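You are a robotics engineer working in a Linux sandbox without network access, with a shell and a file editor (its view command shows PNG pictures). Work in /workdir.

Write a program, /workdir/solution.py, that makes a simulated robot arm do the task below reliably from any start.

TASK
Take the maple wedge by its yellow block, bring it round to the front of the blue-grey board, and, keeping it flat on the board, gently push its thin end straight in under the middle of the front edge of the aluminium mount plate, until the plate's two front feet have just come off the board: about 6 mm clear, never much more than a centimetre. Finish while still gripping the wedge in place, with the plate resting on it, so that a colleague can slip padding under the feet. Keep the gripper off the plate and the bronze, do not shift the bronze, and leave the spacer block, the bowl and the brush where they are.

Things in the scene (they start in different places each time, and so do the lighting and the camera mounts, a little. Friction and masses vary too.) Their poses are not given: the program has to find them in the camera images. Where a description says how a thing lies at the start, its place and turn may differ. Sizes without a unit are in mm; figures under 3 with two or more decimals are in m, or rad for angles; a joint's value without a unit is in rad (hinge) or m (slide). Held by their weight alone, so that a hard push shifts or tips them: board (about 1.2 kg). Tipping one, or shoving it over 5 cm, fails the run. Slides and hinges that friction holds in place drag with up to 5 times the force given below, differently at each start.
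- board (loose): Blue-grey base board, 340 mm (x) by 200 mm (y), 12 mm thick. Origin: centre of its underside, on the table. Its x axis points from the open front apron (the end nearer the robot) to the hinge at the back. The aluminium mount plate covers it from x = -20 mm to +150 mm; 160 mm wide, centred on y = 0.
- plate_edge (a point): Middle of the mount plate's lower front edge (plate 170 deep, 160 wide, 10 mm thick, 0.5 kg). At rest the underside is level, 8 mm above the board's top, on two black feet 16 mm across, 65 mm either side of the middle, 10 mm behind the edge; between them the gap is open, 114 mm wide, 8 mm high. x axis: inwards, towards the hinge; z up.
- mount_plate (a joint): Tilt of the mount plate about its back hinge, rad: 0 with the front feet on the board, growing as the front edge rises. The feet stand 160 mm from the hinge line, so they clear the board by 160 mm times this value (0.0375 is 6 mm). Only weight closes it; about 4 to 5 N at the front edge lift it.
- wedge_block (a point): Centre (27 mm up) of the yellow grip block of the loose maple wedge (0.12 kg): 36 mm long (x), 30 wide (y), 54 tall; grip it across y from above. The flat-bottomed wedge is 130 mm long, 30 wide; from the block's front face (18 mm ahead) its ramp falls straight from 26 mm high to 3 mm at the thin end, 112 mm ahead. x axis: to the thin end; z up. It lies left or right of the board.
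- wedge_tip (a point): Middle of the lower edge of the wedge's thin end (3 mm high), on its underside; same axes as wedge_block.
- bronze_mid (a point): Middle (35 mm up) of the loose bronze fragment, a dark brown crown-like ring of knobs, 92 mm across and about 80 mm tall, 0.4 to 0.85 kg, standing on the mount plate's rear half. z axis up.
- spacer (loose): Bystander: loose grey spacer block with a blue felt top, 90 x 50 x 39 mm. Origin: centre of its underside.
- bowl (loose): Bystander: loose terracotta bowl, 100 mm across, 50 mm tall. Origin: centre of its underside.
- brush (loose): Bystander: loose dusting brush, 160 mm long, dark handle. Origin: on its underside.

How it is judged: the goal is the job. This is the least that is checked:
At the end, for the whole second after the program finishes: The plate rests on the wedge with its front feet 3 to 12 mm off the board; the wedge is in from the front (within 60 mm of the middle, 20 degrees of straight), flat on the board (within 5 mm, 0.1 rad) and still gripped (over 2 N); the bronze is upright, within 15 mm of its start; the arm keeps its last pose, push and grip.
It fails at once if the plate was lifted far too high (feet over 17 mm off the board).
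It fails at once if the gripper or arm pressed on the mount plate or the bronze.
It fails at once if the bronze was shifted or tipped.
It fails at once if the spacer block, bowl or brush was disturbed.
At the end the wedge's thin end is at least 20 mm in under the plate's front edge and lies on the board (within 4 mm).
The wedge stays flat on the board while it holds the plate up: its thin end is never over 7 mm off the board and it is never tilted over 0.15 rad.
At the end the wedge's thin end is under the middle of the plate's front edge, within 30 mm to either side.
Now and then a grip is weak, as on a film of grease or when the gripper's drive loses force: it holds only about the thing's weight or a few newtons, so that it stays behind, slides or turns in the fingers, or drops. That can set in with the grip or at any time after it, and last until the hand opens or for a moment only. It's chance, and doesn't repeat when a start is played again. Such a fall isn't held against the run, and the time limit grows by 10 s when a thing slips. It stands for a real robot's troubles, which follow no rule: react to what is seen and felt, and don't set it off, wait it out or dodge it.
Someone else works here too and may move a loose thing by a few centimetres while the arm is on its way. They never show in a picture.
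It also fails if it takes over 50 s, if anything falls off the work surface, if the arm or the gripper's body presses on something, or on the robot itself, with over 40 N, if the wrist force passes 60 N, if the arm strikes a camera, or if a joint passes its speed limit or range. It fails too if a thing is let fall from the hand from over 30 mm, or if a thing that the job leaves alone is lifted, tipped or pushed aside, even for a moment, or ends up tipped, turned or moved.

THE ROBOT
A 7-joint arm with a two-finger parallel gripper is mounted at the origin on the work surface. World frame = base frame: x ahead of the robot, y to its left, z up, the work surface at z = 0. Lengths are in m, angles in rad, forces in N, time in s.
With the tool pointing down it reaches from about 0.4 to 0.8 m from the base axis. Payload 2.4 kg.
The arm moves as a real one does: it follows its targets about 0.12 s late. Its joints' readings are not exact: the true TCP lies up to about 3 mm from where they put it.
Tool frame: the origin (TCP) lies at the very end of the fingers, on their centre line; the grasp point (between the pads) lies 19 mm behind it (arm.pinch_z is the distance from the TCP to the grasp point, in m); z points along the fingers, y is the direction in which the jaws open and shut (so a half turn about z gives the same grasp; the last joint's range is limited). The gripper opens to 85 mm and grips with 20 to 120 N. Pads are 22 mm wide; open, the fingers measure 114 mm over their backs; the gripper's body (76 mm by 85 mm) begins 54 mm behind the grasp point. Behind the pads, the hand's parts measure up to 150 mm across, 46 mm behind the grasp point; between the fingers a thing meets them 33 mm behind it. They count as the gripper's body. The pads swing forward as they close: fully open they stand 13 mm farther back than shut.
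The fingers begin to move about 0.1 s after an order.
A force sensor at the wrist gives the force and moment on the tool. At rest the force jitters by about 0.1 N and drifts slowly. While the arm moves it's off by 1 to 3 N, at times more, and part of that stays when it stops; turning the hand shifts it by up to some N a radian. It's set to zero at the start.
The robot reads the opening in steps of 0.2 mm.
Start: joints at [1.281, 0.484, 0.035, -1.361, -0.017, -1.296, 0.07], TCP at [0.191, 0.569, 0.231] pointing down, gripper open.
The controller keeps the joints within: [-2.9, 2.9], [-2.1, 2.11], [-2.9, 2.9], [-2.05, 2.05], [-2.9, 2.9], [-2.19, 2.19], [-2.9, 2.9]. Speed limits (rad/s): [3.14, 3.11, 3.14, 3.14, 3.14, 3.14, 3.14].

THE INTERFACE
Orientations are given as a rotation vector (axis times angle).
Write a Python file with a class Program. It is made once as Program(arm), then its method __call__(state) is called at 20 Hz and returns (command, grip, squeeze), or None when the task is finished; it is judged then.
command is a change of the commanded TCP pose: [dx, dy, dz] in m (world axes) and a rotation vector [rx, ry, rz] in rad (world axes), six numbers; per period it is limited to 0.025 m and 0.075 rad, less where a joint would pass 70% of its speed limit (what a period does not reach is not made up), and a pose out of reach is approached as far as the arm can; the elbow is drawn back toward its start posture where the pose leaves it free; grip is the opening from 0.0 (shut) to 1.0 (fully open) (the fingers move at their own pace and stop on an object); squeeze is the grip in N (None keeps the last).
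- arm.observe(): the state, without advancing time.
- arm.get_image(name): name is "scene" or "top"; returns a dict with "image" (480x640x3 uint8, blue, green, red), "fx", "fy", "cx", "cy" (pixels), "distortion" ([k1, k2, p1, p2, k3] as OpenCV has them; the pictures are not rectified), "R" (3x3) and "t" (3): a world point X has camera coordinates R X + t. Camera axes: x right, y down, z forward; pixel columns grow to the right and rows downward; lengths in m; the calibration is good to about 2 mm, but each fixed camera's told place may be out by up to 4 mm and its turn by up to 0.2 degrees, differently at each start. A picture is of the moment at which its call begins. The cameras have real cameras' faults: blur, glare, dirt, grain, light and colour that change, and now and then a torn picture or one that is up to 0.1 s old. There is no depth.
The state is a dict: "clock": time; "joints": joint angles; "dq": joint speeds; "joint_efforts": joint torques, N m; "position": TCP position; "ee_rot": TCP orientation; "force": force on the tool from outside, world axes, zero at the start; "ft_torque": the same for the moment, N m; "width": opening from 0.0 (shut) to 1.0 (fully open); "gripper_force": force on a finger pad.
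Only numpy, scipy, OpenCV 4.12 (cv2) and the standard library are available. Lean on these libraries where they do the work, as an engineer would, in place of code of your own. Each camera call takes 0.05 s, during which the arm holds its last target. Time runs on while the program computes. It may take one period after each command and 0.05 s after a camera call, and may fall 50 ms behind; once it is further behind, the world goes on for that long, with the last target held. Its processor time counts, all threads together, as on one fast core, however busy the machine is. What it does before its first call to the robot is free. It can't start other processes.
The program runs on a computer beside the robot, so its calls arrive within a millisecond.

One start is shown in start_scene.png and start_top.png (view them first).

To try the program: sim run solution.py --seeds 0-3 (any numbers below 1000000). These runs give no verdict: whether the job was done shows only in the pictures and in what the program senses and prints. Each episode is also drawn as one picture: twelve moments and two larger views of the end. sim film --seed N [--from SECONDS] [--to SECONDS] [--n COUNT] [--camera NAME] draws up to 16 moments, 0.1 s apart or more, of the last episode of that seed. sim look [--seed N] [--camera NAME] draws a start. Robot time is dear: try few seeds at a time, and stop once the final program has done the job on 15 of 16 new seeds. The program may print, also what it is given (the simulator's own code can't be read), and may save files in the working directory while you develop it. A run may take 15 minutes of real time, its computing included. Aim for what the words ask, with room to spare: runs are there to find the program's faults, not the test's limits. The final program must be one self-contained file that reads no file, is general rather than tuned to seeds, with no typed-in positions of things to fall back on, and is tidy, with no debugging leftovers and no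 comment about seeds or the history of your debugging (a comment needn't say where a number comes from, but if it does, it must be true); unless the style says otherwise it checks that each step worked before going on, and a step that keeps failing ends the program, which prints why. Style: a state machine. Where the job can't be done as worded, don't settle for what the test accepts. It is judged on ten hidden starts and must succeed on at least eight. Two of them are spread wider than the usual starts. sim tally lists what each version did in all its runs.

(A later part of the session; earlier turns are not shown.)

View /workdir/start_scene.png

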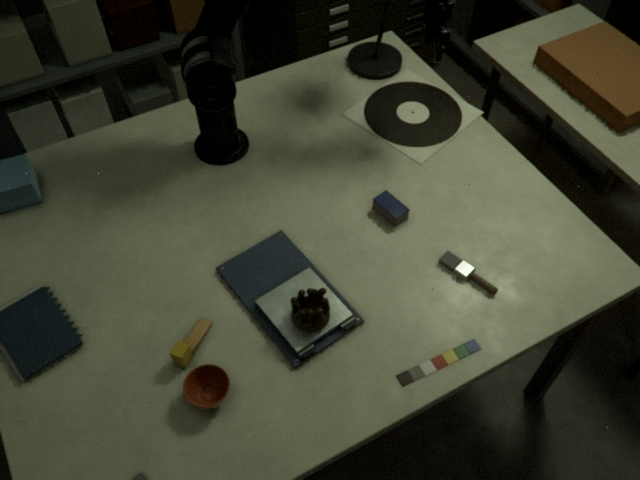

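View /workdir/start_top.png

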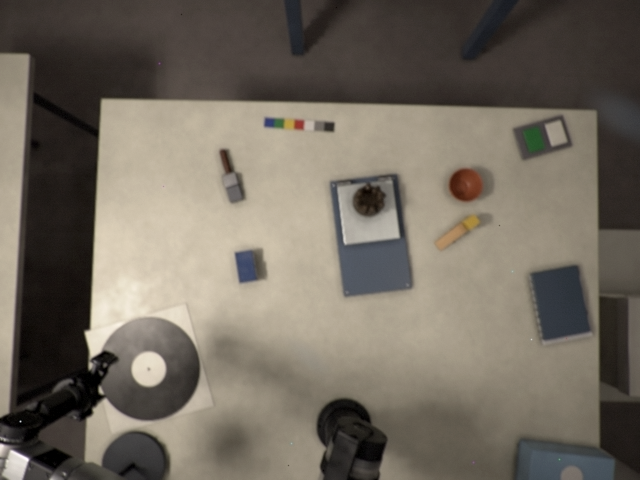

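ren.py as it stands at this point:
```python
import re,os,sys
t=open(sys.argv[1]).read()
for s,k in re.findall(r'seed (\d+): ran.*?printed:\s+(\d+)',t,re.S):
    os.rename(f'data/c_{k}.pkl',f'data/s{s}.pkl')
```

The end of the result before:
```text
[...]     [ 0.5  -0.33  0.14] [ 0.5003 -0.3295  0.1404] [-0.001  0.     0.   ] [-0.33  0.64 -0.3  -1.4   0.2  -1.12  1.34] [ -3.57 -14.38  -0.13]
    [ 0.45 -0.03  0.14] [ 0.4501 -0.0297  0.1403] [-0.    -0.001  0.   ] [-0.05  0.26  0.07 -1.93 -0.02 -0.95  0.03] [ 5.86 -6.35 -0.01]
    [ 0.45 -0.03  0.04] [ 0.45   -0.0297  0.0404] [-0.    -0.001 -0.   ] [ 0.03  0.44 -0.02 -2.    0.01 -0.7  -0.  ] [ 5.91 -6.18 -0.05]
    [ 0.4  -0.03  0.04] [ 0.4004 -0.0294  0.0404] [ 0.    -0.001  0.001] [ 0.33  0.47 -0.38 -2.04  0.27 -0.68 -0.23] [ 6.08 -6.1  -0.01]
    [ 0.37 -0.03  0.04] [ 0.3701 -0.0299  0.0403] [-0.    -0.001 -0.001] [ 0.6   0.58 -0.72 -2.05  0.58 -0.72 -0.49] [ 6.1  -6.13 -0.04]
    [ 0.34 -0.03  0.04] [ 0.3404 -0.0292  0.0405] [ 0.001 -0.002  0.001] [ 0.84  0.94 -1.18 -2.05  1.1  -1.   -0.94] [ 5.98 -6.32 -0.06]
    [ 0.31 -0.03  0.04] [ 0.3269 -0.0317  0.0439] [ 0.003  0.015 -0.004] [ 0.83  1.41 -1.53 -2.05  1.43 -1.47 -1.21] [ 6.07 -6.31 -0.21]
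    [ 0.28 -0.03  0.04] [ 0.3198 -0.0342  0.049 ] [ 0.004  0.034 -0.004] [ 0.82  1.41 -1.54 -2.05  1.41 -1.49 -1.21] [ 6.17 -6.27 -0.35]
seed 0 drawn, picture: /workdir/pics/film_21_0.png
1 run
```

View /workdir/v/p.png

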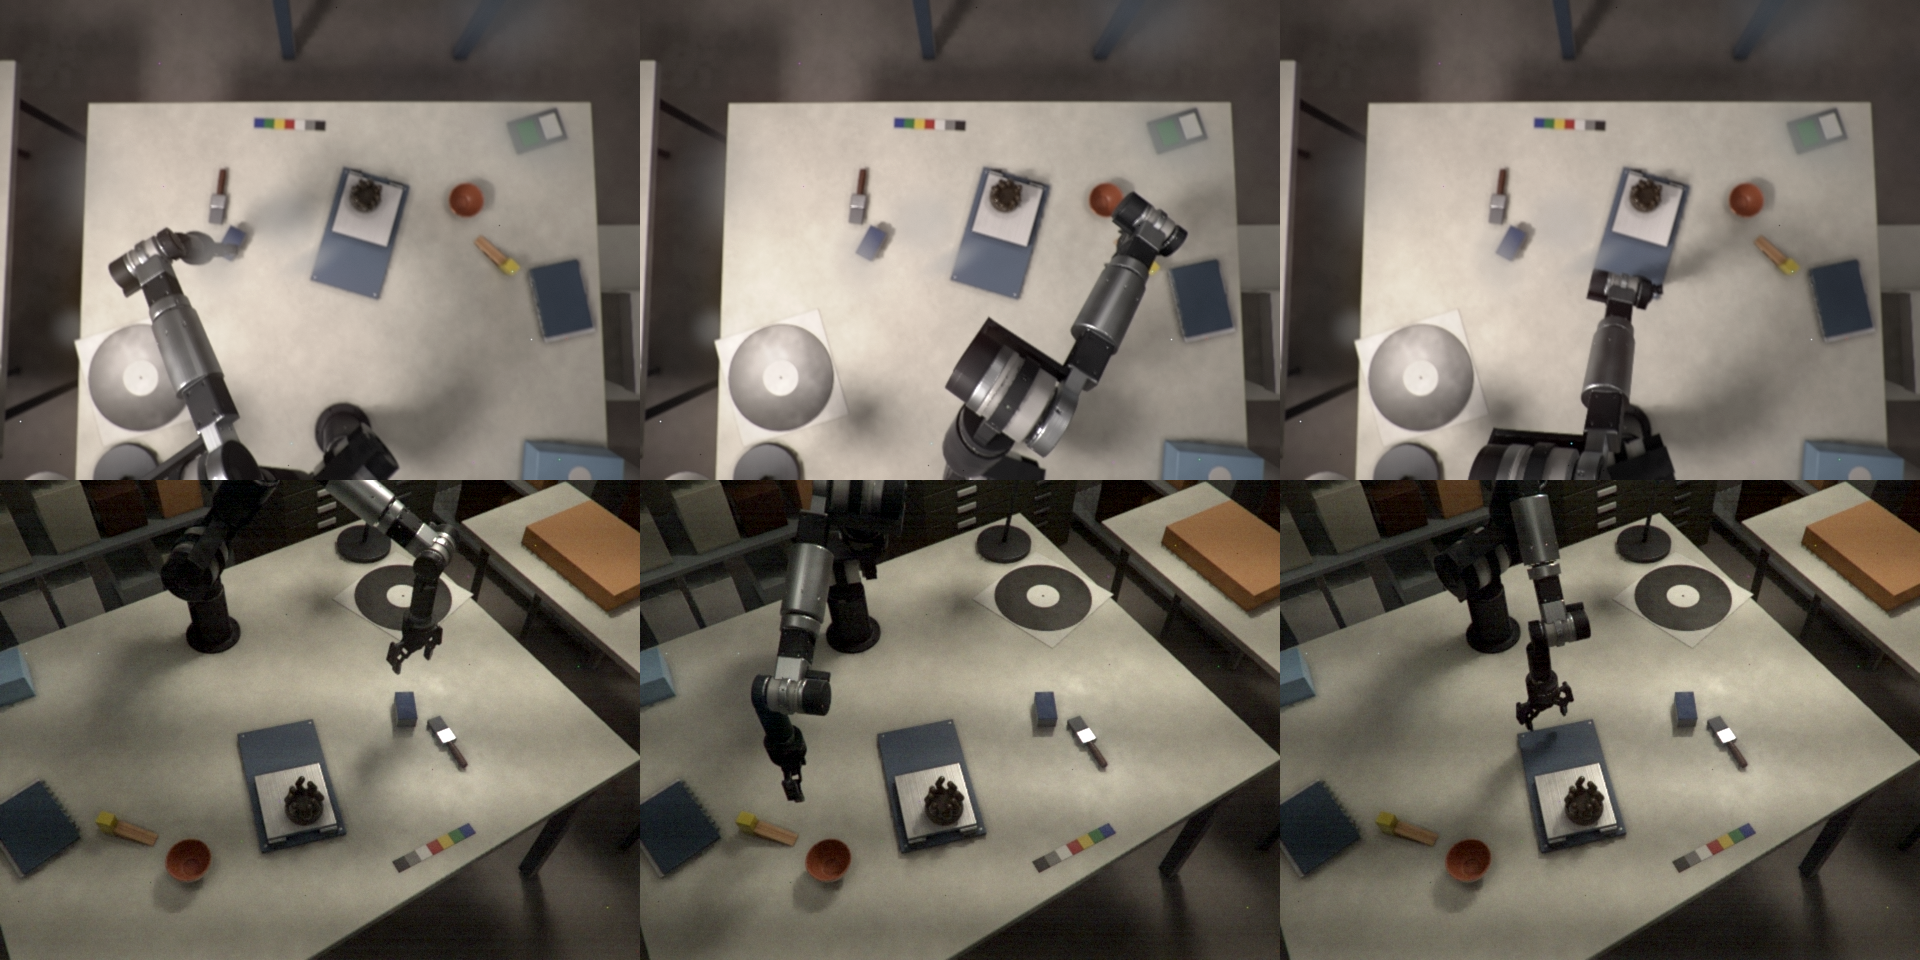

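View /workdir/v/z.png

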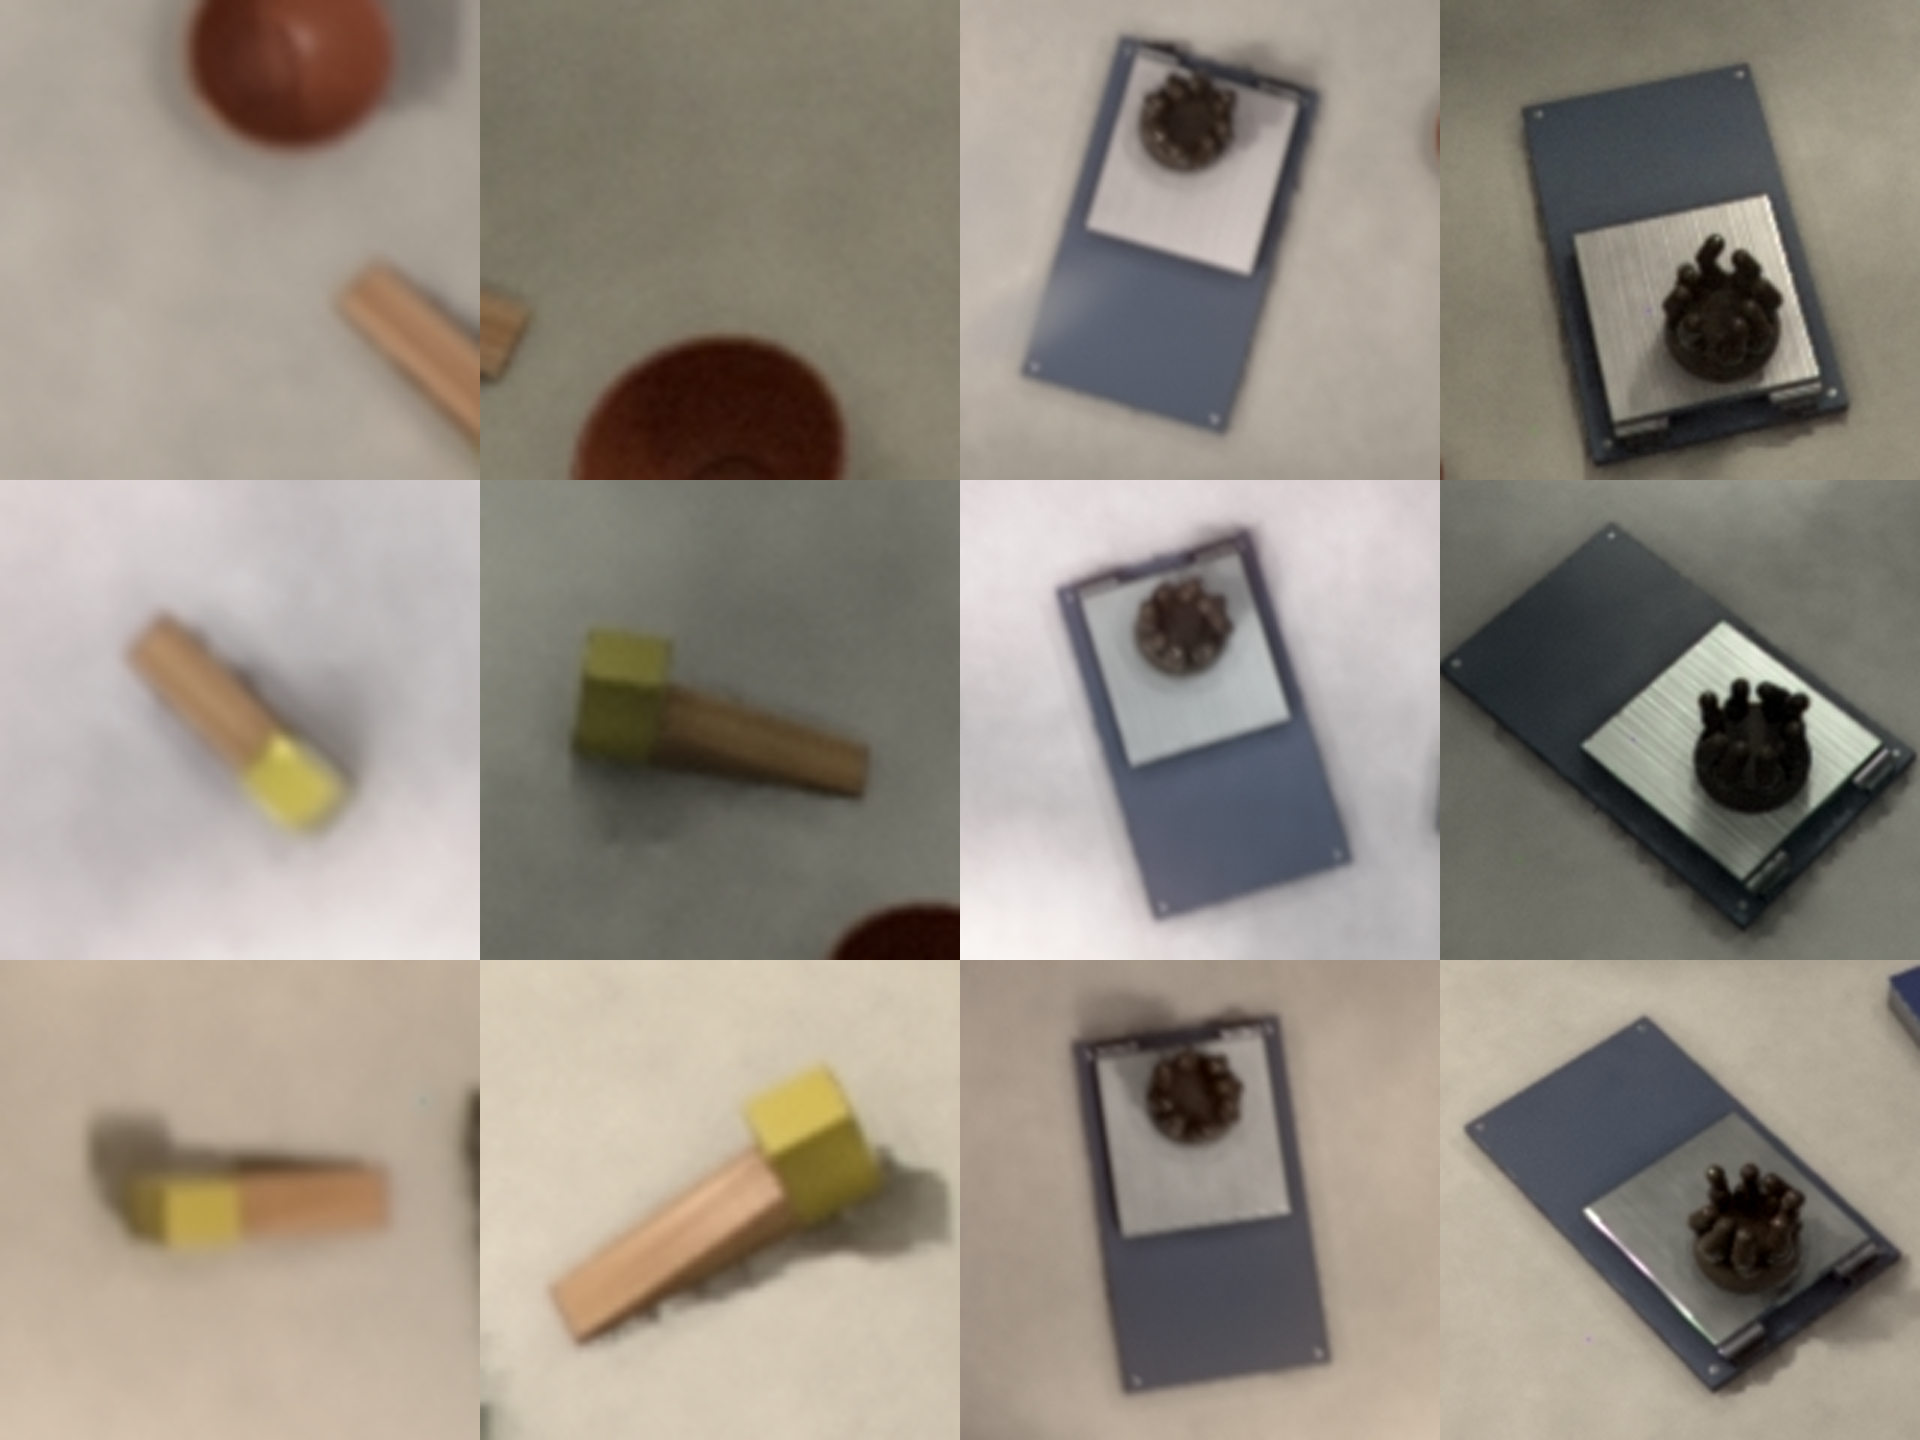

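```bash
cd /workdir; cat > kin.py <<'E'
import pickle,numpy as np
from scipy.spatial.transform import Rotation as Ro
np.set_printoptions(precision=4,suppress=True,linewidth=160)
log,ims=pickle.load(open('data/probe.pkl','rb'))
Q=np.array([l['joints'] for l in log]);P=np.array([l['position'] for l in log]);Rr=Ro.from_rotvec([l['ee_rot'] for l in log])
import itertools
best=[]
for sg in itertools.product((1,-1),repeat=6):
    sg=(1,)+sg;R=Ro.identity(len(Q));Rs=[]
    for i,a in enumerate('zyzyzyz'):
        R=R*Ro.from_euler(a,sg[i]*Q[:,i]);Rs.append(R.as_matrix())
    d=R.inv()*Rr;best.append(((d*d.mean().inv()).magnitude().mean(),sg,Rs,d.mean().as_rotvec()))
best.sort(key=lambda b:b[0])
for e,sg,Rs,d in best[:2]:
    A=np.concatenate([np.tile(np.eye(3)[:,2:],(len(Q),1,1))]+Rs,2).reshape(-1,22)
    x=np.linalg.lstsq(A,P.ravel(),rcond=1e-5)[0];print(e,sg,d,np.abs(A@x-P.ravel()).max(),x[0]);print(x[1:].reshape(-1,3))
for l in log[170:290:2]: print(round(l['clock'],2),l['cmd'],l['position']-l['cmd'],l['force'].round(2),l['ft_torque'].round(3))
E
python3 kin.py; python3 -c "import matplotlib"
```

```text
3.842523622384557e-16 (1, 1, 1, -1, 1, -1, 1) [ 0.    -0.     3.141] 5.551115123125783e-16 0.13379000000000008
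[[ 0.      0.0382  0.1338]
 [-0.      0.0382  0.2199]
 [ 0.     -0.0322  0.2199]
 [ 0.     -0.0322  0.2033]
 [-0.     -0.0232  0.2033]
 [-0.     -0.0231  0.1572]
 [ 0.     -0.      0.1572]]
0.011439577149683022 (1, -1, 1, 1, 1, 1, 1) [0.0063 0.002  3.141 ] 0.039554770953565244 -0.5279738987128018
[[ 0.4775 -0.0123 -0.528 ]
 [-0.333  -0.0123 -0.0972]
 [ 0.0977  0.0392 -0.0972]
 [ 0.1975  0.0392  0.0366]
 [ 0.1653 -0.0426  0.0366]
 [-0.4322 -0.0426 -0.6005]
 [ 0.0115 -0.0018 -0.6005]]
8.7 [ 0.4508 -0.0347  0.14  ] [ 0.0011 -0.0076  0.0008] [ 5.94 -7.19  0.21] [-0.221 -0.196 -0.079]
8.8 [ 0.4502 -0.0312  0.14  ] [ 0.0007 -0.0049  0.0008] [ 6.22 -6.49 -0.21] [-0.224 -0.202 -0.072]
8.9 [ 0.45 -0.03  0.14] [ 0.0007 -0.0013  0.0007] [ 5.99 -6.29 -0.16] [-0.195 -0.208 -0.069]
9.0 [ 0.45 -0.03  0.14] [0.0003 0.0002 0.0007] [ 5.91 -6.41  0.2 ] [-0.209 -0.202 -0.077]
9.1 [ 0.45 -0.03  0.14] [-0.0005  0.0002  0.0006] [ 5.75 -6.46  0.04] [-0.221 -0.198 -0.064]
9.2 [ 0.45 -0.03  0.14] [-0.0007  0.0001  0.0004] [ 5.89 -6.5  -0.08] [-0.212 -0.199 -0.073]
9.3 [ 0.45 -0.03  0.14] [-0.0002  0.0002  0.0004] [ 5.93 -6.42  0.04] [-0.213 -0.201 -0.076]
9.4 [ 0.45 -0.03  0.14] [0.     0.0002 0.0003] [ 5.96 -6.35  0.1 ] [-0.21  -0.201 -0.076]
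9.5 [ 0.45 -0.03  0.14] [0.0001 0.0003 0.0003] [ 5.86 -6.35 -0.01] [-0.218 -0.203 -0.07 ]
9.7 [ 0.45   -0.03    0.1376] [0.0002 0.0004 0.0026] [ 6.04 -6.39  0.21] [-0.219 -0.21  -0.072]
9.8 [ 0.45   -0.03    0.1305] [0.0011 0.0004 0.0081] [ 5.92 -6.26  0.62] [-0.215 -0.196 -0.071]
9.9 [ 0.45   -0.03    0.1194] [0.002  0.0003 0.0132] [ 5.65 -6.03  0.54] [-0.216 -0.203 -0.075]
10.0 [ 0.45   -0.03    0.1055] [0.0012 0.0003 0.016 ] [ 5.86 -5.68 -0.02] [-0.211 -0.201 -0.07 ]
10.1 [ 0.45 -0.03  0.09] [0.0006 0.0003 0.0176] [ 6.41 -6.17  0.29] [-0.205 -0.202 -0.07 ]
10.2 [ 0.45   -0.03    0.0745] [0.0005 0.0004 0.0179] [ 5.69 -5.76 -0.26] [-0.214 -0.196 -0.07 ]
10.3 [ 0.45   -0.03    0.0606] [0.0003 0.0004 0.0163] [ 6.09 -6.51  0.29] [-0.212 -0.205 -0.067]
10.4 [ 0.45   -0.03    0.0495] [-0.      0.0004  0.0132] [ 5.69 -5.86  0.  ] [-0.21  -0.207 -0.069]
10.5 [ 0.45   -0.03    0.0424] [-0.0003  0.0003  0.0087] [ 6.06 -6.39  0.12] [-0.214 -0.202 -0.073]
10.6 [ 0.45 -0.03  0.04] [-0.0003  0.0003  0.0037] [ 6.23 -6.4  -0.28] [-0.215 -0.204 -0.069]
10.7 [ 0.45 -0.03  0.04] [-0.0002  0.0003  0.0007] [ 6.36 -6.34  0.08] [-0.212 -0.214 -0.074]
10.8 [ 0.45 -0.03  0.04] [-0.0001  0.0004  0.0004] [ 5.95 -6.3   0.2 ] [-0.205 -0.206 -0.074]
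10.9 [ 0.45 -0.03  0.04] [-0.0003  0.0003  0.0005] [ 6.13 -6.21  0.31] [-0.203 -0.205 -0.075]
11.0 [ 0.45 -0.03  0.04] [-0.0007  0.0003  0.0003] [ 6.07 -6.18  0.01] [-0.209 -0.207 -0.07 ]
11.1 [ 0.45 -0.03  0.04] [-0.0004  0.0003  0.0003] [ 6.   -6.4   0.02] [-0.211 -0.202 -0.075]
11.2 [ 0.45 -0.03  0.04] [-0.      0.0003  0.0004] [ 5.91 -6.18 -0.05] [-0.215 -0.2   -0.067]
11.4 [ 0.4481 -0.03    0.04  ] [0.002  0.0004 0.0003] [ 5.88 -6.32  0.04] [-0.211 -0.198 -0.073]
11.5 [ 0.4427 -0.03    0.04  ] [0.0067 0.0005 0.0003] [ 6.42 -6.27 -0.49] [-0.209 -0.241 -0.073]
11.6 [ 0.4346 -0.03    0.04  ] [ 0.0095  0.0004 -0.0001] [ 6.12 -6.24  0.06] [-0.207 -0.223 -0.075]
11.7 [ 0.425 -0.03   0.04 ] [ 0.0107  0.0005 -0.0001] [ 6.   -6.65  0.15] [-0.212 -0.218 -0.073]
11.8 [ 0.4154 -0.03    0.04  ] [0.011  0.0007 0.0001] [ 5.92 -6.15 -0.28] [-0.207 -0.199 -0.066]
11.9 [ 0.4073 -0.03    0.04  ] [0.01   0.0005 0.001 ] [ 6.38 -6.49  0.02] [-0.207 -0.204 -0.074]
12.0 [ 0.4019 -0.03    0.04  ] [0.0073 0.0001 0.0012] [ 5.96 -6.61 -0.36] [-0.221 -0.19  -0.078]
12.1 [ 0.4  -0.03  0.04] [ 0.0036 -0.0001  0.0011] [ 5.75 -6.21 -0.17] [-0.21  -0.181 -0.074]
12.2 [ 0.4  -0.03  0.04] [ 0.0013 -0.0001  0.0011] [ 5.94 -6.42  0.12] [-0.212 -0.185 -0.074]
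12.3 [ 0.4  -0.03  0.04] [0.001  0.0008 0.0008] [ 5.87 -5.84 -0.13] [-0.194 -0.199 -0.072]
12.4 [ 0.4  -0.03  0.04] [0.0008 0.001  0.0006] [ 5.78 -6.09 -0.  ] [-0.212 -0.193 -0.071]
12.5 [ 0.4  -0.03  0.04] [0.0006 0.001  0.0005] [ 6.04 -6.04  0.01] [-0.213 -0.204 -0.075]
12.6 [ 0.4  -0.03  0.04] [0.0004 0.0007 0.0005] [ 6.17 -6.03  0.14] [-0.206 -0.204 -0.076]
12.7 [ 0.4  -0.03  0.04] [0.0004 0.0006 0.0004] [ 6.08 -6.1  -0.01] [-0.208 -0.206 -0.075]
12.9 [ 0.3989 -0.03    0.04  ] [0.0013 0.0003 0.0004] [ 6.16 -6.05 -0.03] [-0.206 -0.215 -0.075]
13.0 [ 0.3956 -0.03    0.04  ] [0.0036 0.0001 0.0004] [ 6.38 -6.41  0.04] [-0.211 -0.222 -0.078]
13.1 [ 0.3907 -0.03    0.04  ] [ 0.0054 -0.0001  0.0004] [ 6.41 -5.9  -0.08] [-0.208 -0.219 -0.071]
13.2 [ 0.385 -0.03   0.04 ] [ 0.0064 -0.0002  0.0004] [ 6.09 -6.22  0.28] [-0.214 -0.212 -0.074]
13.3 [ 0.3793 -0.03    0.04  ] [ 0.0065 -0.0002  0.0003] [ 6.39 -6.42 -0.34] [-0.222 -0.202 -0.069]
13.4 [ 0.3744 -0.03    0.04  ] [ 0.0057 -0.0003  0.0003] [ 6.   -6.16 -0.07] [-0.211 -0.196 -0.066]
13.5 [ 0.3711 -0.03    0.04  ] [ 0.0039 -0.0005  0.0003] [ 5.68 -5.98 -0.09] [-0.205 -0.195 -0.069]
13.6 [ 0.37 -0.03  0.04] [ 0.0017 -0.0008  0.0003] [ 5.86 -6.2  -0.23] [-0.207 -0.202 -0.072]
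13.7 [ 0.37 -0.03  0.04] [ 0.0002 -0.0007  0.0002] [ 6.01 -6.44 -0.11] [-0.219 -0.201 -0.071]
13.8 [ 0.37 -0.03  0.04] [0.0001 0.0002 0.0002] [ 6.06 -6.37  0.06] [-0.205 -0.21  -0.071]
13.9 [ 0.37 -0.03  0.04] [0.0001 0.0005 0.0001] [ 6.03 -6.26  0.05] [-0.202 -0.203 -0.065]
14.0 [ 0.37 -0.03  0.04] [0.0001 0.0004 0.0002] [ 6.08 -6.1   0.11] [-0.207 -0.213 -0.064]
14.1 [ 0.37 -0.03  0.04] [0.0001 0.0002 0.0003] [ 5.99 -6.13  0.13] [-0.209 -0.203 -0.07 ]
14.2 [ 0.37 -0.03  0.04] [0.0001 0.0001 0.0003] [ 6.1  -6.13 -0.04] [-0.21  -0.207 -0.074]
14.4 [ 0.3689 -0.03    0.04  ] [0.0012 0.0004 0.0004] [ 6.21 -6.47 -0.08] [-0.216 -0.206 -0.077]
14.5 [ 0.3656 -0.03    0.04  ] [0.0036 0.001  0.0007] [ 6.34 -6.01  0.21] [-0.211 -0.224 -0.076]
14.6 [ 0.3607 -0.03    0.04  ] [0.0056 0.0011 0.0007] [ 6.2  -6.15 -0.01] [-0.22  -0.216 -0.072]
14.7 [ 0.355 -0.03   0.04 ] [0.0067 0.0011 0.0007] [ 6.23 -6.14 -0.28] [-0.208 -0.213 -0.072]
14.8 [ 0.3493 -0.03    0.04  ] [0.0067 0.0011 0.0006] [ 6.12 -6.23  0.28] [-0.207 -0.219 -0.076]
14.9 [ 0.3444 -0.03    0.04  ] [0.0055 0.001  0.0005] [ 5.72 -6.44 -0.25] [-0.209 -0.202 -0.073]
15.0 [ 0.3411 -0.03    0.04  ] [0.0037 0.0006 0.0004] [ 5.65 -6.31 -0.24] [-0.209 -0.191 -0.07 ]
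Traceback (most recent call last):
  File "<string>", line 1, in <module>
    import matplotlib
ModuleNotFoundError: No module named 'matplotlib'
```

```bash
cd /workdir; cat > part1.py <<'E'
"""Slide the maple wedge under the mount plate until its front feet are 6 mm clear.

The board and the wedge are found by fitting their known shapes to the camera
pictures.  A state machine then picks the wedge up, lays it on the board by
touch, pushes it in, and measures the plate's lift in the scene camera.
Units: m, rad, N, s.
"""
from dataclasses import dataclass
from itertools import product

import cv2
import numpy as np
from scipy.ndimage import map_coordinates, maximum_filter
from scipy.optimize import least_squares
from scipy.spatial.transform import Rotation
from scipy.special import expit

cv2.setNumThreads(1)

# Board and plate, in the board's frame.
BOARD_X, BOARD_Y, BOARD_TOP = 0.170, 0.100, 0.012
PLATE_FRONT, PLATE_BACK, PLATE_Y = -0.020, 0.150, 0.080
PLATE_GAP, PLATE_TOP = 0.008, 0.030
FEET_TO_HINGE = 0.160

# Wedge, in a frame on its underside below the centre of the block.
BLOCK_X, WEDGE_Y, BLOCK_TOP = 0.018, 0.015, 0.054
TIP_X, TIP_TOP, RAMP_TOP = 0.112, 0.003, 0.026
SLOPE = (RAMP_TOP - TIP_TOP) / (TIP_X - BLOCK_X)

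#CONSTANTS

# ------------------------------------------------------------------ geometry

UP = np.array([0.0, 0.0, 1.0])


def wrap(angle):
    return (angle + np.pi) % (2 * np.pi) - np.pi


def box(xs, ys, zs):
    return np.array(list(product(xs, ys, zs)), float)


@dataclass
class Pose:
    """A frame in the world; positive pitch dips its x axis."""
    p: np.ndarray
    yaw: float
    pitch: float = 0.0
    roll: float = 0.0

    def __post_init__(self):
        self.p = np.array(self.p, float)
        self.R = Rotation.from_euler("ZYX", [self.yaw, self.pitch, self.roll]).as_matrix()

    def world(self, points):
        return np.asarray(points) @ self.R.T + self.p

    def local(self, points):
        return (np.asarray(points) - self.p) @ self.R

    def moved(self, x=0.0, y=0.0, z=0.0, yaw=0.0, pitch=0.0, roll=0.0):
        return Pose(self.p + [x, y, z], self.yaw + yaw, self.pitch + pitch, self.roll + roll)


# -------------------------------------------------------------------- vision

CELL = 0.005                                  # plan views of the work surface
PLAN_X = np.arange(0.05, 0.95, CELL)
PLAN_Y = np.arange(-0.75, 0.75, CELL)
PLAN_XY = np.stack(np.meshgrid(PLAN_X, PLAN_Y), axis=-1)


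class View:
    """The median of three pictures, undistorted and white-balanced on the table."""

    def __init__(self, shots, shift):
        a, b, c = (shot["image"] for shot in shots)
        median = np.maximum(np.minimum(a, b), np.minimum(np.maximum(a, b), c))
        cal = shots[0]
        K = np.array([[cal["fx"], 0, cal["cx"]], [0, cal["fy"], cal["cy"]], [0, 0, 1]])
        self.KR = K @ cal["R"]
        self.eye = shift - np.asarray(cal["R"]).T @ cal["t"]
        image = cv2.undistort(median, K, np.asarray(cal["distortion"]))
        table = self.plan(image, 0.0)[::3, ::3].reshape(-1, 3)
        white = np.median(table[table.any(axis=1)], axis=0)
        self.image = image / np.maximum(white, 1).astype(np.float32)
        # Green - blue and red - green: nil on the table, in shadows and on the gripper.
        self.chroma = np.diff(self.image, axis=2)

    def project(self, points):
        h = (points - self.eye) @ self.KR.T
        return h[..., :2] / h[..., 2:]

    def plan(self, image, z):
        """The image mapped onto the level plane at height z."""
        corner = np.array([PLAN_X[0], PLAN_Y[0], z]) - self.eye
        H = self.KR @ np.column_stack([[CELL, 0, 0], [0, CELL, 0], corner])
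        return cv2.warpPerspective(image, H, (len(PLAN_X), len(PLAN_Y)),
                                   flags=cv2.INTER_LINEAR | cv2.WARP_INVERSE_MAP)

    def mask(self, solids, grow):
        """Pixels within `grow` of the convex solids, each given by its corners."""
        mask = np.zeros(self.image.shape[:2], np.uint8)
        for corners in solids:
            hull = cv2.convexHull(np.rint(self.project(corners)).astype(np.int32))
            cv2.fillConvexPoly(mask, hull, 1)
            cv2.polylines(mask, [hull], True, 1, max(1, 2 * grow))
        return mask > 0


def sample(image, pixels):
    """Bilinear samples of every channel at (column, row) positions."""
    at = [pixels[..., 1], pixels[..., 0]]
    return np.stack([map_coordinates(image[..., k], at, order=1, mode="nearest")
                     for k in range(image.shape[2])], axis=-1)


def search_board(views):
    """Rough board pose: a dark slab with a pale plate, matched in plan view."""
    plans = [np.log(v.plan(cv2.blur(v.image[..., 2], (2, 2)), BOARD_TOP) + 0.15) for v in views]
    plan = np.mean(plans, axis=0)
    half = 44
    u, w = np.meshgrid(*[np.arange(-half, half + 1) * CELL] * 2)
    best_score, best = -1.0, None
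    for yaw in np.arange(-1.0, 1.01, 0.05):
        x = u * np.cos(yaw) + w * np.sin(yaw)
        y = np.abs(w * np.cos(yaw) - u * np.sin(yaw))
        slab = (np.abs(x) < BOARD_X) & (y < BOARD_Y)
        rim = (np.abs(x) < BOARD_X + 0.025) & (y < BOARD_Y + 0.025) & ~slab
        dark = slab & ~((x > PLATE_FRONT) & (x < PLATE_BACK) & (y < PLATE_Y))
        template = (rim / rim.sum() - dark / dark.sum()).astype(np.float32)
        _, score, _, (col, row) = cv2.minMaxLoc(
            cv2.matchTemplate(plan, template, cv2.TM_CCOEFF_NORMED))
        if score > best_score:
            best_score, best = score, Pose([*PLAN_XY[row + half, col + half], 0], yaw)
    return best


def board_edges(eye):
    """Points on the board's outline and the plate's top edges, seen from `eye`.

    Returns the points, their outward normals, and their rise per unit of foot lift.
    """
    rows = []

    def edge(a, b, normal, on_plate):
        side_in_view = np.dot(eye[:2] - a, normal) > 0
        z = PLATE_TOP if on_plate else 0.0 if side_in_view else BOARD_TOP
        count = int(np.linalg.norm(np.subtract(b, a)) / 0.004)
        for x, y in np.linspace(a, b, count)[2:-2]:
            rows.append([x, y, z, *normal, 0, on_plate * (PLATE_BACK - x) / FEET_TO_HINGE])

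    edge((-BOARD_X, -BOARD_Y), (-BOARD_X, BOARD_Y), (-1, 0), False)
    edge((PLATE_FRONT, -PLATE_Y), (PLATE_FRONT, PLATE_Y), (-1, 0), True)
    for s in (-1, 1):
        edge((-BOARD_X, s * BOARD_Y), (BOARD_X, s * BOARD_Y), (0, s), False)
        edge((PLATE_FRONT, s * PLATE_Y), (PLATE_BACK, s * PLATE_Y), (0, s), True)
    rows = np.array(rows)
    return rows[:, :3], rows[:, 3:6], rows[:, 6]


def fit_board(view, pose, hidden=(), lift=0.0):
    """Fit the board's edges.  Returns its pose, the feet's lift and the share of edges found."""
    points, normals, rise = board_edges(pose.local(view.eye))
    covered = view.mask(hidden, 3)[..., None].view(np.uint8)
    seen = sample(covered, view.project(pose.world(points)))[:, 0] == 0
    points, normals, rise = points[seen], normals[seen], rise[seen]

    def pixels(q, offset=0.0):
        moved = pose.moved(x=q[0], y=q[1], yaw=q[2])
        return view.project(moved.world(points + offset + np.outer(rise * q[3], UP)))

    q = np.array([0.0, 0.0, 0.0, lift])
    for reach in (4.5, 3.0, 2.0):
        at = pixels(q)
        along = pixels(q, 0.001 * np.cross(UP, normals)) - at
        along /= np.linalg.norm(along, axis=1, keepdims=True)
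        across = along[:, ::-1] * [1, -1]
        steps = np.arange(-reach - 0.75, reach + 0.76, 0.125)
        line = at[:, None] + steps[:, None] * across[:, None]
        profile = sum(sample(view.image, line + k * along[:, None]) for k in (-1, 0, 1))
        contrast = np.linalg.norm(profile[:, 12:] - profile[:, :-12], axis=2)
        found = at + steps[6 + contrast.argmax(axis=1), None] * across
        fit = least_squares(lambda v: np.sum((pixels(v) - found) * across, axis=1), q,
                            loss="cauchy", f_scale=reach / 6, x_scale=[1, 1, 5, 1],
                            ftol=1e-4, max_nfev=20)
        q = fit.x
    return pose.moved(x=q[0], y=q[1], yaw=q[2]), q[3], np.mean(np.abs(fit.fun) < 0.6)


def prism_faces(profile):
    """Faces of an (x, z) profile extruded across the wedge, wound to face outwards."""
    left = np.array([[x, WEDGE_Y, z] for x, z in profile])
    right = left * [1, -1, 1]
    return [right, left[::-1]] + [[left[k - 1], left[k], right[k], right[k - 1]] for k in range(4)]


WEDGE_FACES = np.array(
    prism_faces([(-BLOCK_X, 0), (BLOCK_X, 0), (BLOCK_X, BLOCK_TOP), (-BLOCK_X, BLOCK_TOP)])
    + prism_faces([(BLOCK_X, 0), (TIP_X, 0), (TIP_X, TIP_TOP), (BLOCK_X, RAMP_TOP)]))
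WEDGE_NORMALS = np.cross(WEDGE_FACES[:, 1] - WEDGE_FACES[:, 0],
                         WEDGE_FACES[:, 2] - WEDGE_FACES[:, 1])
ON_BLOCK = np.arange(len(WEDGE_FACES)) < 6


def wedge_solids(pose):
    return [pose.world(WEDGE_FACES[part].reshape(-1, 3)) for part in (ON_BLOCK, ~ON_BLOCK)]


def render_wedge(view, pose, pixels):
    """How much of each pixel each of the wedge's faces covers."""
    eye = pose.local(view.eye)
    facing = np.sum((eye - WEDGE_FACES[:, 0]) * WEDGE_NORMALS, axis=1) > 0
    corners = view.project(pose.world(WEDGE_FACES[facing]))
    inward = (np.roll(corners, -1, axis=1) - corners)[..., ::-1] * [1, -1]
    inward /= np.linalg.norm(inward, axis=2, keepdims=True) + 1e-9
    inside = (inward @ pixels.T - np.sum(inward * corners, axis=2, keepdims=True)).min(axis=1)
    cover = np.zeros((len(WEDGE_FACES), len(pixels)))
    cover[facing] = expit(inside / 0.5)
    near = ON_BLOCK if eye[0] < BLOCK_X else ~ON_BLOCK
    cover[~near] *= 1 - np.minimum(cover[near].sum(axis=0), 1)
    return cover


class WedgePatch:
    """The pixels round a wedge, explained as one colour per face on a smooth background."""

    def __init__(self, view, pose, board, hidden):
        self.view = view
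        rows, cols = np.nonzero(view.mask(wedge_solids(pose), 7) & ~view.mask(hidden, 1))
        self.pixels = np.column_stack([cols, rows]).astype(float)
        self.chroma = view.chroma[rows, cols].astype(float)
        slab = board.world(box((-BOARD_X, BOARD_X), (-BOARD_Y, BOARD_Y), (BOARD_TOP,)))
        self.background = np.vstack([np.ones(len(rows)), view.mask([slab], 0)[rows, cols],
                                     (self.pixels - view.project(pose.p)).T / 50])
        self.variation = np.linalg.norm(self.solve(self.background)[1]) + 1e-9

    def solve(self, basis):
        colours = np.linalg.solve(basis @ basis.T + 0.5 * np.eye(len(basis)), basis @ self.chroma)
        return colours, basis.T @ colours - self.chroma

    def misfit(self, pose):
        cover = render_wedge(self.view, pose, self.pixels)
        return self.solve(np.vstack([cover, self.background]))[1].ravel() / self.variation

    def quality(self, pose):
        """Share of the colour variation explained; nil unless the block is yellow."""
        cover = render_wedge(self.view, pose, self.pixels)
        colours, misfit = self.solve(np.vstack([cover, self.background]))
        area = cover[ON_BLOCK].sum(axis=1)
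        yellow, red = area @ colours[:len(cover)][ON_BLOCK] / (area.sum() + 1e-9)
        if yellow < max(0.06, red):
            return 0.0
        return 1 - (np.linalg.norm(misfit) / self.variation) ** 2


def fit_wedge(views, pose, board, hidden=(), free=("x", "y", "yaw")):
    """Refine the named freedoms of a wedge pose.  Returns the pose and the fit's quality."""
    unit = np.array([0.003 if name in ("x", "y", "z") else 0.04 for name in free])
    for _ in range(3):
        patches = [WedgePatch(view, pose, board, hidden) for view in views]
        if min(len(patch.pixels) for patch in patches) < 100:
            return pose, 0.0

        def misfit(q):
            moved = pose.moved(**dict(zip(free, q * unit)))
            return np.concatenate([patch.misfit(moved) for patch in patches] + [0.01 * q])

        q = least_squares(misfit, np.zeros(len(free)), ftol=2e-3, max_nfev=12).x
        pose = pose.moved(**dict(zip(free, q * unit)))
        if np.abs(q).max() < 1.5:
            break
    return pose, np.mean([patch.quality(pose) for patch in patches])


def search_wedge(views, region, floor=0.0):
    """Rough wedge poses, best first: yellow spots in a plan-view region with a ramp beside them."""
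    spots = []
    for view in views:
        yellow = view.plan(view.chroma[..., 0] - 0.7 * np.abs(view.chroma[..., 1]),
                           floor + 0.8 * BLOCK_TOP)
        spot = cv2.GaussianBlur(yellow, (0, 0), 2) - cv2.GaussianBlur(yellow, (0, 0), 6)
        spots.append(np.sqrt(np.maximum(spot, 0)))
    spots = np.mean(spots, axis=0) ** 2 * region
    peaks = np.argwhere((spots == maximum_filter(spots, 9)) & (spots > 0.3 * spots.max()))
    peaks = sorted(map(tuple, peaks), key=lambda cell: -spots[cell])[:4]

    yaws = np.linspace(-np.pi, np.pi, 90, endpoint=False)
    turns = Rotation.from_rotvec(np.outer(yaws, UP)).as_matrix()
    lanes = np.array([[[x, y, TIP_TOP + SLOPE * (TIP_X - x)] for x in np.linspace(0.03, 0.105, 12)]
                      for y in (-0.03, -0.008, 0.0, 0.008, 0.03)])
    fan = np.einsum("aij,lkj->alki", turns, lanes)
    found = []
    for cell in peaks:
        place = np.array([*PLAN_XY[cell], floor])
        maple = sum(sample(v.chroma, v.project(place + fan)) @ [1.0, 0.5] for v in views)
        ridge = np.median(maple[:, 1:4].mean(axis=1) - maple[:, [0, 4]].max(axis=1), axis=1)
        found.append((spots[cell] * ridge.max(), Pose(place, yaws[ridge.argmax()])))
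    return [pose for _, pose in sorted(found, key=lambda item: -item[0])]
E
cat > tv.py <<'E'
import os;os.environ['OPENBLAS_NUM_THREADS']='1'
from part1 import *
import pickle,time
np.set_printoptions(precision=1,suppress=True,linewidth=200)
def crop(v,c,h,polys,pts=None,S=240):
    c=np.rint(v.project(c)).astype(int);k=S/(2*h)
    im=cv2.getRectSubPix(np.clip(v.image*170,0,255).astype('uint8'),(2*h,2*h),(c[0]-.5,c[1]-.5));im=cv2.resize(im,(S,S),interpolation=cv2.INTER_CUBIC)
    f=lambda p:np.rint((v.project(p)-c+h+.5)*k-.5).astype(np.int32)
    for p in polys: cv2.polylines(im,[cv2.convexHull(f(p))],True,(255,0,0),1)
    if pts is not None:
        for p in f(pts): cv2.circle(im,tuple(map(int,p)),0,(0,0,255))
    return im
if __name__=='__main__':
  T=[]
  for s in range(20):
    d=pickle.load(open(f'data/s{s}.pkl','rb'));t=time.time()
    V=[View(d[n][:3],np.zeros(3)) for n in('top','scene')]
    b0=search_board(V);F=[fit_board(v,b0) for v in V];t1=time.time()
    b=Pose((F[0][0].p+F[1][0].p)/2,(F[0][0].yaw+F[1][0].yaw)/2)
    for v,f in zip(V,F): v.eye=v.eye+b.p-f[0].p
    r=np.linalg.norm(PLAN_XY,axis=2);C=search_wedge(V,(r>.25)&(r<.85))
    W=[fit_wedge(V,c,b) for c in C];t2=time.time();w=W[0][0]
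    w1=[fit_wedge([v],w,b) for v in V]
    print(s,'B',b.p[:2]*1e3,'%.2f'%b.yaw,'d',(F[0][0].p-F[1][0].p)[:2]*1e3,'%.3f'%(F[0][0].yaw-F[1][0].yaw),'lift %.1f %.1f q %.2f %.2f'%(F[0][1]*1e3,F[1][1]*1e3,F[0][2],F[1][2]),'| W',w.p[:2]*1e3,'%.2f'%wrap(w.yaw-np.arctan2(w.p[1],w.p[0])),['%.2f'%x[1] for x in W],(w1[0][0].p-w1[1][0].p)[:2]*1e3,'%.3f'%(w1[0][0].yaw-w1[1][0].yaw),'t %.2f %.2f'%(t1-t,t2-t1))
    T.append(np.hstack([crop(v,w.world([.045,0,.02]),40,wedge_solids(w)) for v in V]+[crop(v,b.p,85,[],b.world(board_edges(b.local(v.eye))[0])) for v in V]))
  for p in range(2): cv2.imwrite(f'v/fit{p}.png',np.vstack([np.hstack(T[10*p+2*i:10*p+2*i+2]) for i in range(5)]))
E
python3 tv.py
```

View /workdir/v/fit1.png

```text
0 B [557.  -51.1] -0.29 d [ 9.8 -0.8] -0.001 lift 6.1 -0.2 q 0.81 0.75 | W [ 458.  -466.9] 1.56 ['0.95'] [0.6 2.2] -0.011 t 0.10 0.04
1 B [580.6 -46.5] 0.27 d [-6.8  6.2] 0.002 lift -2.1 0.7 q 0.99 1.00 | W [495.5 340.7] 0.22 ['0.97'] [ 1.7 -0. ] -0.006 t 0.09 0.02
2 B [563.9  72.2] -0.24 d [ 3.7 -3. ] -0.001 lift 8.7 1.0 q 0.77 0.83 | W [ 392.3 -260.7] 1.45 ['0.96'] [-0.9  0.5] -0.030 t 0.09 0.02
3 B [548.4  28.4] 0.05 d [-4.7  0.4] -0.005 lift 18.4 0.9 q 0.71 0.79 | W [ 581.5 -328.2] -2.03 ['0.95'] [2.7 0.2] 0.030 t 0.09 0.03
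4 B [579.2 -77. ] -0.25 d [ 0.9 -1. ] -0.007 lift -10.8 0.5 q 1.00 1.00 | W [423.4 296.4] 0.33 ['0.95'] [ 3.5 -2.6] -0.006 t 0.08 0.03
5 B [544.2  -7. ] -0.13 d [-0.4  3.5] -0.006 lift -1.5 1.0 q 0.88 0.78 | W [ 470.5 -330.1] -0.87 ['0.95'] [-0.9  0.9] 0.011 t 0.08 0.02
6 B [581.4 -10.2] -0.07 d [-4.1 -0.9] -0.001 lift -12.9 1.1 q 0.97 0.98 | W [ 462.5 -345.2] -2.92 ['0.96'] [-0.1  0.3] 0.004 t 0.08 0.02
7 B [478.1 -26.1] -0.16 d [ 0.4 -2.9] 0.005 lift 0.0 -0.0 q 0.88 0.78 | W [528.8 370.8] -2.42 ['0.96'] [-0.5 -1.1] 0.012 t 0.08 0.02
8 B [487.3  24.3] 0.17 d [-10.1   3.6] -0.001 lift 8.4 2.0 q 0.85 0.73 | W [ 407.9 -381.9] -0.77 ['0.94'] [ 3.2 -2. ] 0.007 t 0.09 0.03
9 B [608.8  47.5] 0.17 d [ 5.9 -2.7] -0.004 lift -2.6 0.5 q 0.77 0.88 | W [ 318.1 -344.1] 0.89 ['0.95', '0.31'] [-0.5  2.4] -0.021 t 0.09 0.08
10 B [ 562.5 -117.8] -0.21 d [-6.1 -3. ] -0.001 lift -0.6 1.8 q 0.98 0.79 | W [395.7 408.8] -0.15 ['0.96'] [ 2.8 -1.3] 0.005 t 0.09 0.02
11 B [661.1 -31. ] 0.91 d [ 6.1 -5.1] -0.195 lift 96.2 -13.4 q 0.28 0.28 | W [556.  300.3] -3.13 ['0.87'] [-6.6  6.4] 0.010 t 0.10 0.02
12 B [492.   77.9] -0.19 d [-8.9  5. ] 0.001 lift 28.2 1.8 q 0.74 0.74 | W [444.6 367.1] 0.53 ['0.95'] [2.6 0.9] -0.007 t 0.09 0.02
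13 B [570.9 -59.5] -0.14 d [0.3 2.3] -0.001 lift 1.2 2.1 q 0.78 0.75 | W [541.7 194.8] 1.31 ['0.96'] [0.  0.4] -0.018 t 0.09 0.02
14 B [554.8  24.1] 0.22 d [-4.1 -0.5] 0.001 lift 11.3 0.0 q 0.70 0.89 | W [545.7 205.7] 1.07 ['0.95'] [ 2.9 -0. ] -0.011 t 0.09 0.02
15 B [540.6   6.5] -0.27 d [-5.3  1.8] 0.002 lift 17.9 0.4 q 0.88 1.00 | W [463.3 430.1] -2.96 ['0.95'] [ 2.6 -3.1] -0.004 t 0.09 0.02
16 B [477.   99.1] -0.09 d [-6.2 -6.6] 0.002 lift 4.8 -0.1 q 0.73 0.95 | W [360.5 348.4] 0.73 ['0.95'] [ 0.7 -0.2] -0.020 t 0.09 0.03
17 B [548.  -1.] -0.08 d [-9.7  6.9] -0.003 lift -2.8 2.1 q 0.88 0.83 | W [439.7 393. ] -0.01 ['0.96'] [ 1.9 -0.8] 0.003 t 0.09 0.02
18 B [508.3  83.1] -0.25 d [-9.   0.9] -0.000 lift -8.6 2.1 q 0.94 0.99 | W [549.4 258.8] 2.12 ['0.95', '0.00'] [ 3.  -1.3] 0.006 t 0.09 0.07
19 B [505.  -50.3] -0.26 d [6.1 2.9] 0.003 lift 11.1 0.4 q 0.78 0.85 | W [404.4 224.3] 1.41 ['0.95'] [ 0.4 -3. ] -0.010 t 0.09 0.02
```

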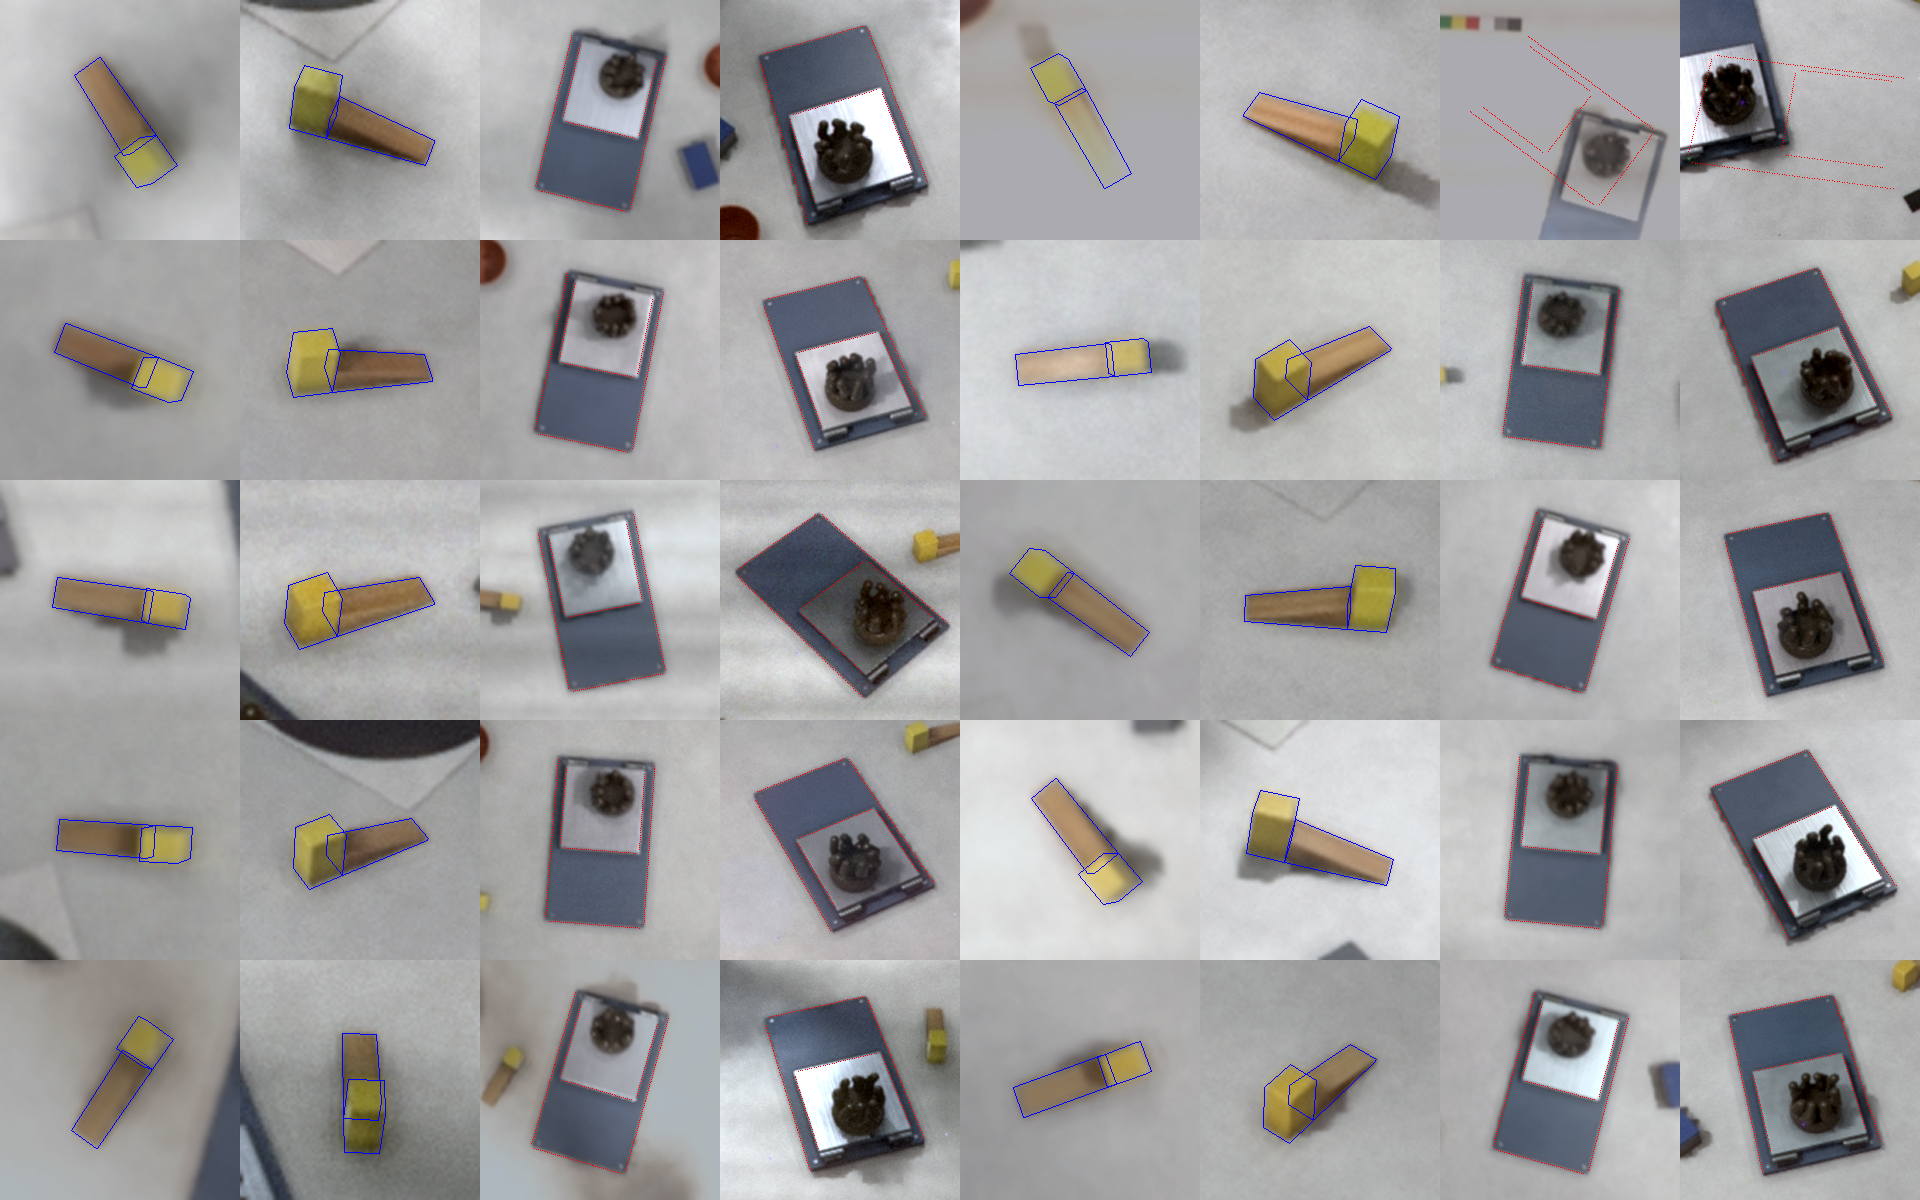

